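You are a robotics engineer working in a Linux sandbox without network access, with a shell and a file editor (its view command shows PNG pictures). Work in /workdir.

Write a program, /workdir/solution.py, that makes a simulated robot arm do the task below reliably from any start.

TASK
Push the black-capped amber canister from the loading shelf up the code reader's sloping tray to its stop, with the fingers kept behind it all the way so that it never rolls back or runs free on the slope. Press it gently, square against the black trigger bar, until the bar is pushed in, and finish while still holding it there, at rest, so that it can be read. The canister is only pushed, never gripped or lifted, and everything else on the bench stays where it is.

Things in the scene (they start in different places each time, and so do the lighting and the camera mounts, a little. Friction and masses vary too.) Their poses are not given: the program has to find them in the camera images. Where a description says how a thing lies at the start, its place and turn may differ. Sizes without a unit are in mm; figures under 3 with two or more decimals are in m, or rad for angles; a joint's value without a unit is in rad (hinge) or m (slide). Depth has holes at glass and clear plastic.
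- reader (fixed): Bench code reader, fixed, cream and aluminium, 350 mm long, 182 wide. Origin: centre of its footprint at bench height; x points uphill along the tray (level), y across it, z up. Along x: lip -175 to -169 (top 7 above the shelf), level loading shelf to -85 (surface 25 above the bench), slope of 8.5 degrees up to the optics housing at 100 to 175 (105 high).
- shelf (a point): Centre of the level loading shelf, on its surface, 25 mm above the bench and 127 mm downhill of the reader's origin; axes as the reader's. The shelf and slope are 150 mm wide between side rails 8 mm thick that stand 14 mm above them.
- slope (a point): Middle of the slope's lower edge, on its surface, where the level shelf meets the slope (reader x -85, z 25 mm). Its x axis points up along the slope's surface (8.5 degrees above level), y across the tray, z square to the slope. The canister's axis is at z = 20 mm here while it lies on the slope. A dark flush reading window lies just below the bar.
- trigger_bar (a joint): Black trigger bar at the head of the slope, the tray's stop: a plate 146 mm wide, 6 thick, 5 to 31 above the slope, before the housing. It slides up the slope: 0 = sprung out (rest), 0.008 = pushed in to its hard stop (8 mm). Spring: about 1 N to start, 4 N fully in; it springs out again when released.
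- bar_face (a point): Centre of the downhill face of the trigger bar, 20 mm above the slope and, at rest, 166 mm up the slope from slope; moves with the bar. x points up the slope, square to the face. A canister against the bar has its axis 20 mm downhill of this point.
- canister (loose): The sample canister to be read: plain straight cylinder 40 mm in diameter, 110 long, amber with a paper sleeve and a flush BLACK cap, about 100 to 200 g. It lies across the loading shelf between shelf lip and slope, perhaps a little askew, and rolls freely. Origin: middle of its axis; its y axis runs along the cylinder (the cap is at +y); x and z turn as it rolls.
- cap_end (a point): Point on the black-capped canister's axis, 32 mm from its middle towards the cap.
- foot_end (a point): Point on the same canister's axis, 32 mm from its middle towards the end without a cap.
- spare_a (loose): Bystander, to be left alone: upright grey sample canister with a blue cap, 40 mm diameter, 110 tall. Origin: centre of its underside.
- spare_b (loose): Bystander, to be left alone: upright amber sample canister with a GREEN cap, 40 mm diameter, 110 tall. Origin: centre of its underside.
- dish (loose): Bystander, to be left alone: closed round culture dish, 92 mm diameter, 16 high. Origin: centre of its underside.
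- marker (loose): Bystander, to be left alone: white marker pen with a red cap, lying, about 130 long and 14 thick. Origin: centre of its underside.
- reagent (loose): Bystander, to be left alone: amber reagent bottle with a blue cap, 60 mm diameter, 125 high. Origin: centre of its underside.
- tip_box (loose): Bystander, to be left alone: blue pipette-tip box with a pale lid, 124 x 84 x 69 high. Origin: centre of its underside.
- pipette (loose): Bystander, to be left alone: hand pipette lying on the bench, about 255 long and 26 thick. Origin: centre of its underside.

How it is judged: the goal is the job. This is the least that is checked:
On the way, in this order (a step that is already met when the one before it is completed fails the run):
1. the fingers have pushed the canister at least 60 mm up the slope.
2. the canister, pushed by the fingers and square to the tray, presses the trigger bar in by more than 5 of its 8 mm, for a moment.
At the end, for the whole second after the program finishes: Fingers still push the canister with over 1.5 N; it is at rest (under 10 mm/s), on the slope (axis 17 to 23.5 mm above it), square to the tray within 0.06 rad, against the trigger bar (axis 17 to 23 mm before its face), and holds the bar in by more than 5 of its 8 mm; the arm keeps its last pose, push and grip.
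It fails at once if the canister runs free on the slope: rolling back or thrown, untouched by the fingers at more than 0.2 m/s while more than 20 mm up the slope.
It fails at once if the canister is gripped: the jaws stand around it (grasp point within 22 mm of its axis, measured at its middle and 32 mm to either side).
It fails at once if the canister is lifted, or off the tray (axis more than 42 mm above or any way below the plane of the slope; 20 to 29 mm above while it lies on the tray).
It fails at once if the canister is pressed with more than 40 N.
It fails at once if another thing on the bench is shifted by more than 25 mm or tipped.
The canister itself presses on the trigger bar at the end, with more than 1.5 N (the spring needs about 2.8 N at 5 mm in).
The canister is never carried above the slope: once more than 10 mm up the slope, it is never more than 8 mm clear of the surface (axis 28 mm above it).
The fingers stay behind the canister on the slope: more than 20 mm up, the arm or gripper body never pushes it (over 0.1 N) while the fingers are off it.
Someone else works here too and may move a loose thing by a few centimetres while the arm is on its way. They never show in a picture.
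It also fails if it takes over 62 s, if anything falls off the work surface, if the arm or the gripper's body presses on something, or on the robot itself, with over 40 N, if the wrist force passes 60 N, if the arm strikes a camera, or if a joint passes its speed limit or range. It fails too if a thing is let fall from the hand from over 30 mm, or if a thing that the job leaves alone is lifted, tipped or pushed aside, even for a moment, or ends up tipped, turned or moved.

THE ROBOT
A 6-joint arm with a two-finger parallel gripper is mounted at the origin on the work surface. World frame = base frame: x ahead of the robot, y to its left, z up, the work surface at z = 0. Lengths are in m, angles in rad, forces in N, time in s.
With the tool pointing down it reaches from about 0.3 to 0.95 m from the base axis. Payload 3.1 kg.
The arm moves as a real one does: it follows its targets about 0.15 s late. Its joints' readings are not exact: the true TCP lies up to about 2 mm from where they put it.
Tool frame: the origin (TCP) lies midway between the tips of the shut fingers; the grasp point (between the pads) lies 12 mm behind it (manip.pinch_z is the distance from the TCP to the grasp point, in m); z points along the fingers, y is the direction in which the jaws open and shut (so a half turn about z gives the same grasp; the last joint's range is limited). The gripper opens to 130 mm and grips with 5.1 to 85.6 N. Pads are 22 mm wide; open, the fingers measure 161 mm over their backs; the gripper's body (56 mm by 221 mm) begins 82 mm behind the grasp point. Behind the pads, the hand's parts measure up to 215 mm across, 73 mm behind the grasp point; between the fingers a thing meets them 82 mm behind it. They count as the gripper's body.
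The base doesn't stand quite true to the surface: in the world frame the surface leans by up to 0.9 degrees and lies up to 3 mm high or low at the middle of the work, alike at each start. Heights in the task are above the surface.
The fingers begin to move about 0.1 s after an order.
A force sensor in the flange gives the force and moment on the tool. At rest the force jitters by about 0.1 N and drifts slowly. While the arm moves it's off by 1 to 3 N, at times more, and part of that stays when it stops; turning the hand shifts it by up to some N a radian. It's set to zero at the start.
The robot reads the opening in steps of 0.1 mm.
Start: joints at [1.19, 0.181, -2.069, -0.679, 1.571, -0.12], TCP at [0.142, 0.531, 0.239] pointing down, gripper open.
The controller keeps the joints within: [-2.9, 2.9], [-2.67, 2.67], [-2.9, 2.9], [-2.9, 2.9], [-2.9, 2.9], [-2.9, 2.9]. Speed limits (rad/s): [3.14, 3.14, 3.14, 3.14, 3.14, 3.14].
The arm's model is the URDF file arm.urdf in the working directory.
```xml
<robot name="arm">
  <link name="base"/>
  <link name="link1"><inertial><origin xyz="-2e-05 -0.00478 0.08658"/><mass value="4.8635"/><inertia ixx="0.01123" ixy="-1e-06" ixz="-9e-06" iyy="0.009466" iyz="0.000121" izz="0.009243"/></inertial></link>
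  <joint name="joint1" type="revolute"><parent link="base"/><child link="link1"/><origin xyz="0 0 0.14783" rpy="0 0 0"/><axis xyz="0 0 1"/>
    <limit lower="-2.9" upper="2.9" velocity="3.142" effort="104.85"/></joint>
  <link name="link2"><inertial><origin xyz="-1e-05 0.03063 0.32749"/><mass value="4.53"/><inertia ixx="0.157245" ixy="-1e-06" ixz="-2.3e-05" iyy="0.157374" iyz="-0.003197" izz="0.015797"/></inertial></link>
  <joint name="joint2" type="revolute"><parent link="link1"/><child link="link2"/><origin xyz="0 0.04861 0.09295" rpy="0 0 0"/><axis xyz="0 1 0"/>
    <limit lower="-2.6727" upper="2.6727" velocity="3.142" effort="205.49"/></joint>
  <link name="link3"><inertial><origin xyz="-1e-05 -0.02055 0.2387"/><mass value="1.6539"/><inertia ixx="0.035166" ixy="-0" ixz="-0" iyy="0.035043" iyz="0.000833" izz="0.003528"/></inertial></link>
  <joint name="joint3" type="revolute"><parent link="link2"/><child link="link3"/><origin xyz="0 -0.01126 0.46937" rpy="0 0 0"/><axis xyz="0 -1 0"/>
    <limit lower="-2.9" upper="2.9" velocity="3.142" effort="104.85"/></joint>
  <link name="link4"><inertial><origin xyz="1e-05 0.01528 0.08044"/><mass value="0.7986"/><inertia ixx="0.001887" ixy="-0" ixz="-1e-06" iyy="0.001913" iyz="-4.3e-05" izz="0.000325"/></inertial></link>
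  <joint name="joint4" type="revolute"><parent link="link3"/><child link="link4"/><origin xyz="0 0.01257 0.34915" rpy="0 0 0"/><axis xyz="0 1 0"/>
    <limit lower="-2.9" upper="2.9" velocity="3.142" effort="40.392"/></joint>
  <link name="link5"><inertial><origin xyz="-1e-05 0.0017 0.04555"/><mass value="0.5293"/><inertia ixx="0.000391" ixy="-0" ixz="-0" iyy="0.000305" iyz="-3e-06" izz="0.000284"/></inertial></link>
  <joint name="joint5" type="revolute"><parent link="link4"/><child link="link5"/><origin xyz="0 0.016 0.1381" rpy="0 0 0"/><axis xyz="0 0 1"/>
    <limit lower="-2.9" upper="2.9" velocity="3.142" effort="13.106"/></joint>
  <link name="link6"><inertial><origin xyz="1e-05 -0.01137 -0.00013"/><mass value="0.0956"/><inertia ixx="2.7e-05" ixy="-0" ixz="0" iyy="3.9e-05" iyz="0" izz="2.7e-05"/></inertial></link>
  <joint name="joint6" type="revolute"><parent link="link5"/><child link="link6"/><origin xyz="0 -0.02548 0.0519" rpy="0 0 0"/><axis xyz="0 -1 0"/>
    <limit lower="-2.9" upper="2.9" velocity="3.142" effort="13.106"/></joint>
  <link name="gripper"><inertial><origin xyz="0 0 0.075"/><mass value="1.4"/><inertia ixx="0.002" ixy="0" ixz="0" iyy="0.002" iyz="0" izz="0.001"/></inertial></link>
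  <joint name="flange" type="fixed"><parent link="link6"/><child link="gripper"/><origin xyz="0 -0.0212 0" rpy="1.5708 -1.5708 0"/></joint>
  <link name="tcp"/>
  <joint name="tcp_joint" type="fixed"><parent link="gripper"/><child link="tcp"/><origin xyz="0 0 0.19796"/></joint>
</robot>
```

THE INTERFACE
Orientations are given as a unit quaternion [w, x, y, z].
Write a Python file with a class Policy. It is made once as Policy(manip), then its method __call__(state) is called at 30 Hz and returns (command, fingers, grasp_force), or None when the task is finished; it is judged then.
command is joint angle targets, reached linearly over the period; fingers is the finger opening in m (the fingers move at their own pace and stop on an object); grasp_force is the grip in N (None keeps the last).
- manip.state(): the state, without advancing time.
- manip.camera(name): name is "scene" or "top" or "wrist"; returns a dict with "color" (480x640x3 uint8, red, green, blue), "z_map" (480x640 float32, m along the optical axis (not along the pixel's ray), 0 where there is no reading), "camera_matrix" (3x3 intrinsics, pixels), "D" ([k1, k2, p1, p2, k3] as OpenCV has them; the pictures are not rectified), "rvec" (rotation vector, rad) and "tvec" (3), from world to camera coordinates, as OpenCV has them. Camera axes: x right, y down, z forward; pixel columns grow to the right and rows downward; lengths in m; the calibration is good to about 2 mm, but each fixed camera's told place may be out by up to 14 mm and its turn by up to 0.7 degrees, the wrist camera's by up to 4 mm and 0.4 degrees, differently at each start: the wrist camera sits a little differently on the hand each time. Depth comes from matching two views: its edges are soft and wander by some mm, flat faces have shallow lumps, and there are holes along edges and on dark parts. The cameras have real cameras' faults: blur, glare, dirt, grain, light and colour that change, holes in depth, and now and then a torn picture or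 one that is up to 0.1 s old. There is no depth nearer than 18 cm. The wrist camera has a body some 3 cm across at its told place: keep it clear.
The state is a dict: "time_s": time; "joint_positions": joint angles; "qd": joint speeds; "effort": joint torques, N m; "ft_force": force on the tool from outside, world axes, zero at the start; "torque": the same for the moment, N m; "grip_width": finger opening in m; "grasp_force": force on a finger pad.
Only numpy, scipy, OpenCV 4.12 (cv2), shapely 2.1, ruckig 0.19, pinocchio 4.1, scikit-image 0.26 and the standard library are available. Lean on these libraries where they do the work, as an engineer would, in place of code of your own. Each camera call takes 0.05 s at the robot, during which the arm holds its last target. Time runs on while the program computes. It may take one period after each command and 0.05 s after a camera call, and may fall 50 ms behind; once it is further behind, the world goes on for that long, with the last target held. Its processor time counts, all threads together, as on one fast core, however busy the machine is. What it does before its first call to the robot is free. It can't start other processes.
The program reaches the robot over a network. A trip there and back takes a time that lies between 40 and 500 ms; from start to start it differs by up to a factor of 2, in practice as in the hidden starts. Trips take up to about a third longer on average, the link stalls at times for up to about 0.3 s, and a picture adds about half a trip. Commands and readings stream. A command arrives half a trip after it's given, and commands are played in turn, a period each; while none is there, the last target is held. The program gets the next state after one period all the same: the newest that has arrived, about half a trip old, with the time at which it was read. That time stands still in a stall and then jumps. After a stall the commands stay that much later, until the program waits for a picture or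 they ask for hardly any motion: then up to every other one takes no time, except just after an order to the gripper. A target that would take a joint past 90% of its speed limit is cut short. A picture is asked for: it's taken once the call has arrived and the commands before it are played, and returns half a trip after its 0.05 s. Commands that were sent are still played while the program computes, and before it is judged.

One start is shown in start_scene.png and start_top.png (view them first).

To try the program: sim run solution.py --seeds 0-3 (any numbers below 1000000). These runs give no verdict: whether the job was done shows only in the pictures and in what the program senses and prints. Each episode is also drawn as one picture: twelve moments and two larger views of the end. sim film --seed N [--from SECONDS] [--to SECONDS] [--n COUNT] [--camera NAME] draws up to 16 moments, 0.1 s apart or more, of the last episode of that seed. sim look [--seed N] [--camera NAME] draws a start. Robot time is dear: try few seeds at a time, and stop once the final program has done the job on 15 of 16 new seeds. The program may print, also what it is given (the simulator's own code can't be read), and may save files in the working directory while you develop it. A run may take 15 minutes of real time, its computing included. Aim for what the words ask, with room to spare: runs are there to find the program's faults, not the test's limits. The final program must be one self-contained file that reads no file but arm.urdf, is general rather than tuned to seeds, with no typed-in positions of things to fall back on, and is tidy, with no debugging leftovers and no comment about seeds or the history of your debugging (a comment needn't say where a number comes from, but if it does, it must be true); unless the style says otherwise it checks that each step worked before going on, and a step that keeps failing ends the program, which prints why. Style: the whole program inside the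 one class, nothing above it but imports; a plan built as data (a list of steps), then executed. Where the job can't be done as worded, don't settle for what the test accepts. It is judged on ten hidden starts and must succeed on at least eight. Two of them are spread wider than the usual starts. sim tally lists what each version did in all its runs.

View /workdir/start_scene.png

View /workdir/start_top.png

```bash
cd /workdir; ls -la; cat arm.urdf; sim --help; sim run --help; sim look --help; nproc; python -V
```

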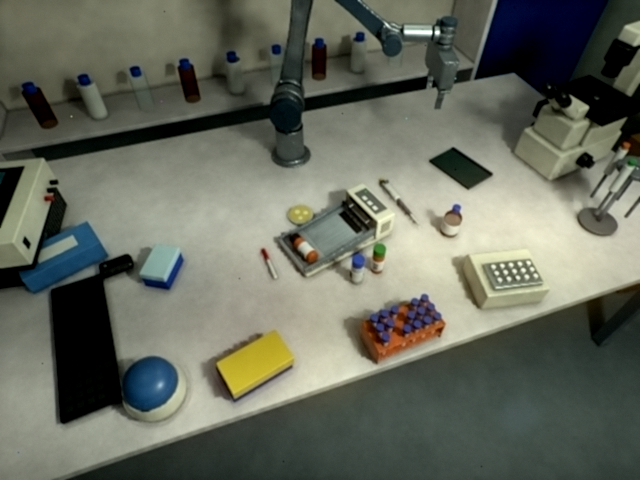

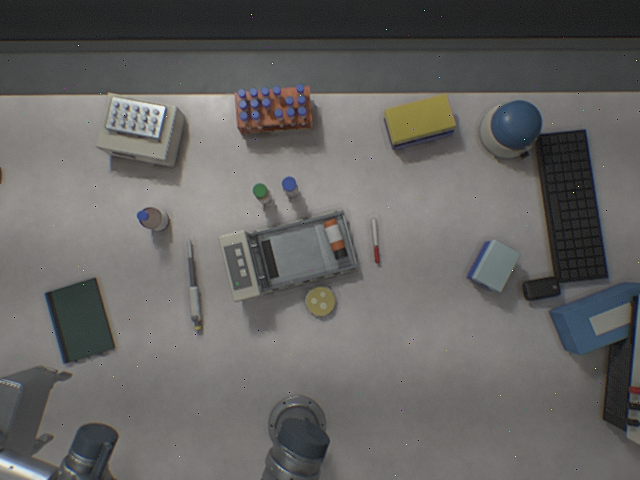

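```text
total 796
drwxr-xr-x  3 agent agent   4096 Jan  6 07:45 .
drwxr-xr-x 23 root  root    4096 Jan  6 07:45 ..
-rw-r--r--  1 agent agent   3044 Jan  1  1970 arm.urdf
drwxr-xr-x  2 agent agent   4096 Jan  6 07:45 pics
-rw-r--r--  1 agent agent 378442 Jan  1  1970 start_scene.png
-rw-r--r--  1 agent agent 415611 Jan  1  1970 start_top.png
<robot name="arm">
  <link name="base"/>
  <link name="link1"><inertial><origin xyz="-2e-05 -0.00478 0.08658"/><mass value="4.8635"/><inertia ixx="0.01123" ixy="-1e-06" ixz="-9e-06" iyy="0.009466" iyz="0.000121" izz="0.009243"/></inertial></link>
  <joint name="joint1" type="revolute"><parent link="base"/><child link="link1"/><origin xyz="0 0 0.14783" rpy="0 0 0"/><axis xyz="0 0 1"/>
    <limit lower="-2.9" upper="2.9" velocity="3.142" effort="104.85"/></joint>
  <link name="link2"><inertial><origin xyz="-1e-05 0.03063 0.32749"/><mass value="4.53"/><inertia ixx="0.157245" ixy="-1e-06" ixz="-2.3e-05" iyy="0.157374" iyz="-0.003197" izz="0.015797"/></inertial></link>
  <joint name="joint2" type="revolute"><parent link="link1"/><child link="link2"/><origin xyz="0 0.04861 0.09295" rpy="0 0 0"/><axis xyz="0 1 0"/>
    <limit lower="-2.6727" upper="2.6727" velocity="3.142" effort="205.49"/></joint>
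  <link name="link3"><inertial><origin xyz="-1e-05 -0.02055 0.2387"/><mass value="1.6539"/><inertia ixx="0.035166" ixy="-0" ixz="-0" iyy="0.035043" iyz="0.000833" izz="0.003528"/></inertial></link>
  <joint name="joint3" type="revolute"><parent link="link2"/><child link="link3"/><origin xyz="0 -0.01126 0.46937" rpy="0 0 0"/><axis xyz="0 -1 0"/>
    <limit lower="-2.9" upper="2.9" velocity="3.142" effort="104.85"/></joint>
  <link name="link4"><inertial><origin xyz="1e-05 0.01528 0.08044"/><mass value="0.7986"/><inertia ixx="0.001887" ixy="-0" ixz="-1e-06" iyy="0.001913" iyz="-4.3e-05" izz="0.000325"/></inertial></link>
  <joint name="joint4" type="revolute"><parent link="link3"/><child link="link4"/><origin xyz="0 0.01257 0.34915" rpy="0 0 0"/><axis xyz="0 1 0"/>
    <limit lower="-2.9" upper="2.9" velocity="3.142" effort="40.392"/></joint>
  <link name="link5"><inertial><origin xyz="-1e-05 0.0017 0.04555"/><mass value="0.5293"/><inertia ixx="0.000391" ixy="-0" ixz="-0" iyy="0.000305" iyz="-3e-06" izz="0.000284"/></inertial></link>
  <joint name="joint5" type="revolute"><parent link="link4"/><child link="link5"/><origin xyz="0 0.016 0.1381" rpy="0 0 0"/><axis xyz="0 0 1"/>
    <limit lower="-2.9" upper="2.9" velocity="3.142" effort="13.106"/></joint>
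  <link name="link6"><inertial><origin xyz="1e-05 -0.01137 -0.00013"/><mass value="0.0956"/><inertia ixx="2.7e-05" ixy="-0" ixz="0" iyy="3.9e-05" iyz="0" izz="2.7e-05"/></inertial></link>
  <joint name="joint6" type="revolute"><parent link="link5"/><child link="link6"/><origin xyz="0 -0.02548 0.0519" rpy="0 0 0"/><axis xyz="0 -1 0"/>
    <limit lower="-2.9" upper="2.9" velocity="3.142" effort="13.106"/></joint>
  <link name="gripper"><inertial><origin xyz="0 0 0.075"/><mass value="1.4"/><inertia ixx="0.002" ixy="0" ixz="0" iyy="0.002" iyz="0" izz="0.001"/></inertial></link>
  <joint name="flange" type="fixed"><parent link="link6"/><child link="gripper"/><origin xyz="0 -0.0212 0" rpy="1.5708 -1.5708 0"/></joint>
  <link name="tcp"/>
  <joint name="tcp_joint" type="fixed"><parent link="gripper"/><child link="tcp"/><origin xyz="0 0 0.19796"/></joint>
</robot>usage: sim [-h] {run,look,film,tally} ...

positional arguments:
  {run,look,film,tally}

options:
  -h, --help            show this help message and exit
usage: sim run [-h] [--seeds SEEDS] [--film] program

positional arguments:
  program

options:
  -h, --help     show this help message and exit
  --seeds SEEDS
  --film
usage: sim look [-h] [--seed SEED] [--camera CAMERA]

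options:
  -h, --help       show this help message and exit
  --seed SEED
  --camera CAMERA
4
Python 3.13.15
```

```bash
cd /workdir; for s in 1 2 3 4 5 6; do sim look --seed $s --camera top; done; sim look --seed 1 --camera wrist; sim look --seed 1;  ls pics; sim tally
```

```text
picture: /workdir/pics/look_1.png
picture: /workdir/pics/look_2.png
picture: /workdir/pics/look_3.png
picture: /workdir/pics/look_4.png
picture: /workdir/pics/look_5.png
picture: /workdir/pics/look_6.png
picture: /workdir/pics/look_7.png
picture: /workdir/pics/look_8.png
look_1.png
look_2.png
look_3.png
look_4.png
look_5.png
look_6.png
look_7.png
look_8.png
no runs yet
```

```bash
cd /workdir; python -c "
import cv2,numpy as np
im=[cv2.imread(f'pics/look_{i}.png') for i in range(1,9)]
print([i.shape for i in im])
im=[cv2.resize(i,(640,480)) for i in im]
cv2.imwrite('m.png',np.vstack([np.hstack(im[0:3]),np.hstack(im[3:6]),np.hstack(im[6:8]+[im[0]*0])]))"
```

View /workdir/m.png

```text
[(480, 640, 3), (480, 640, 3), (480, 640, 3), (480, 640, 3), (480, 640, 3), (480, 640, 3), (480, 640, 3), (480, 640, 3)]
```

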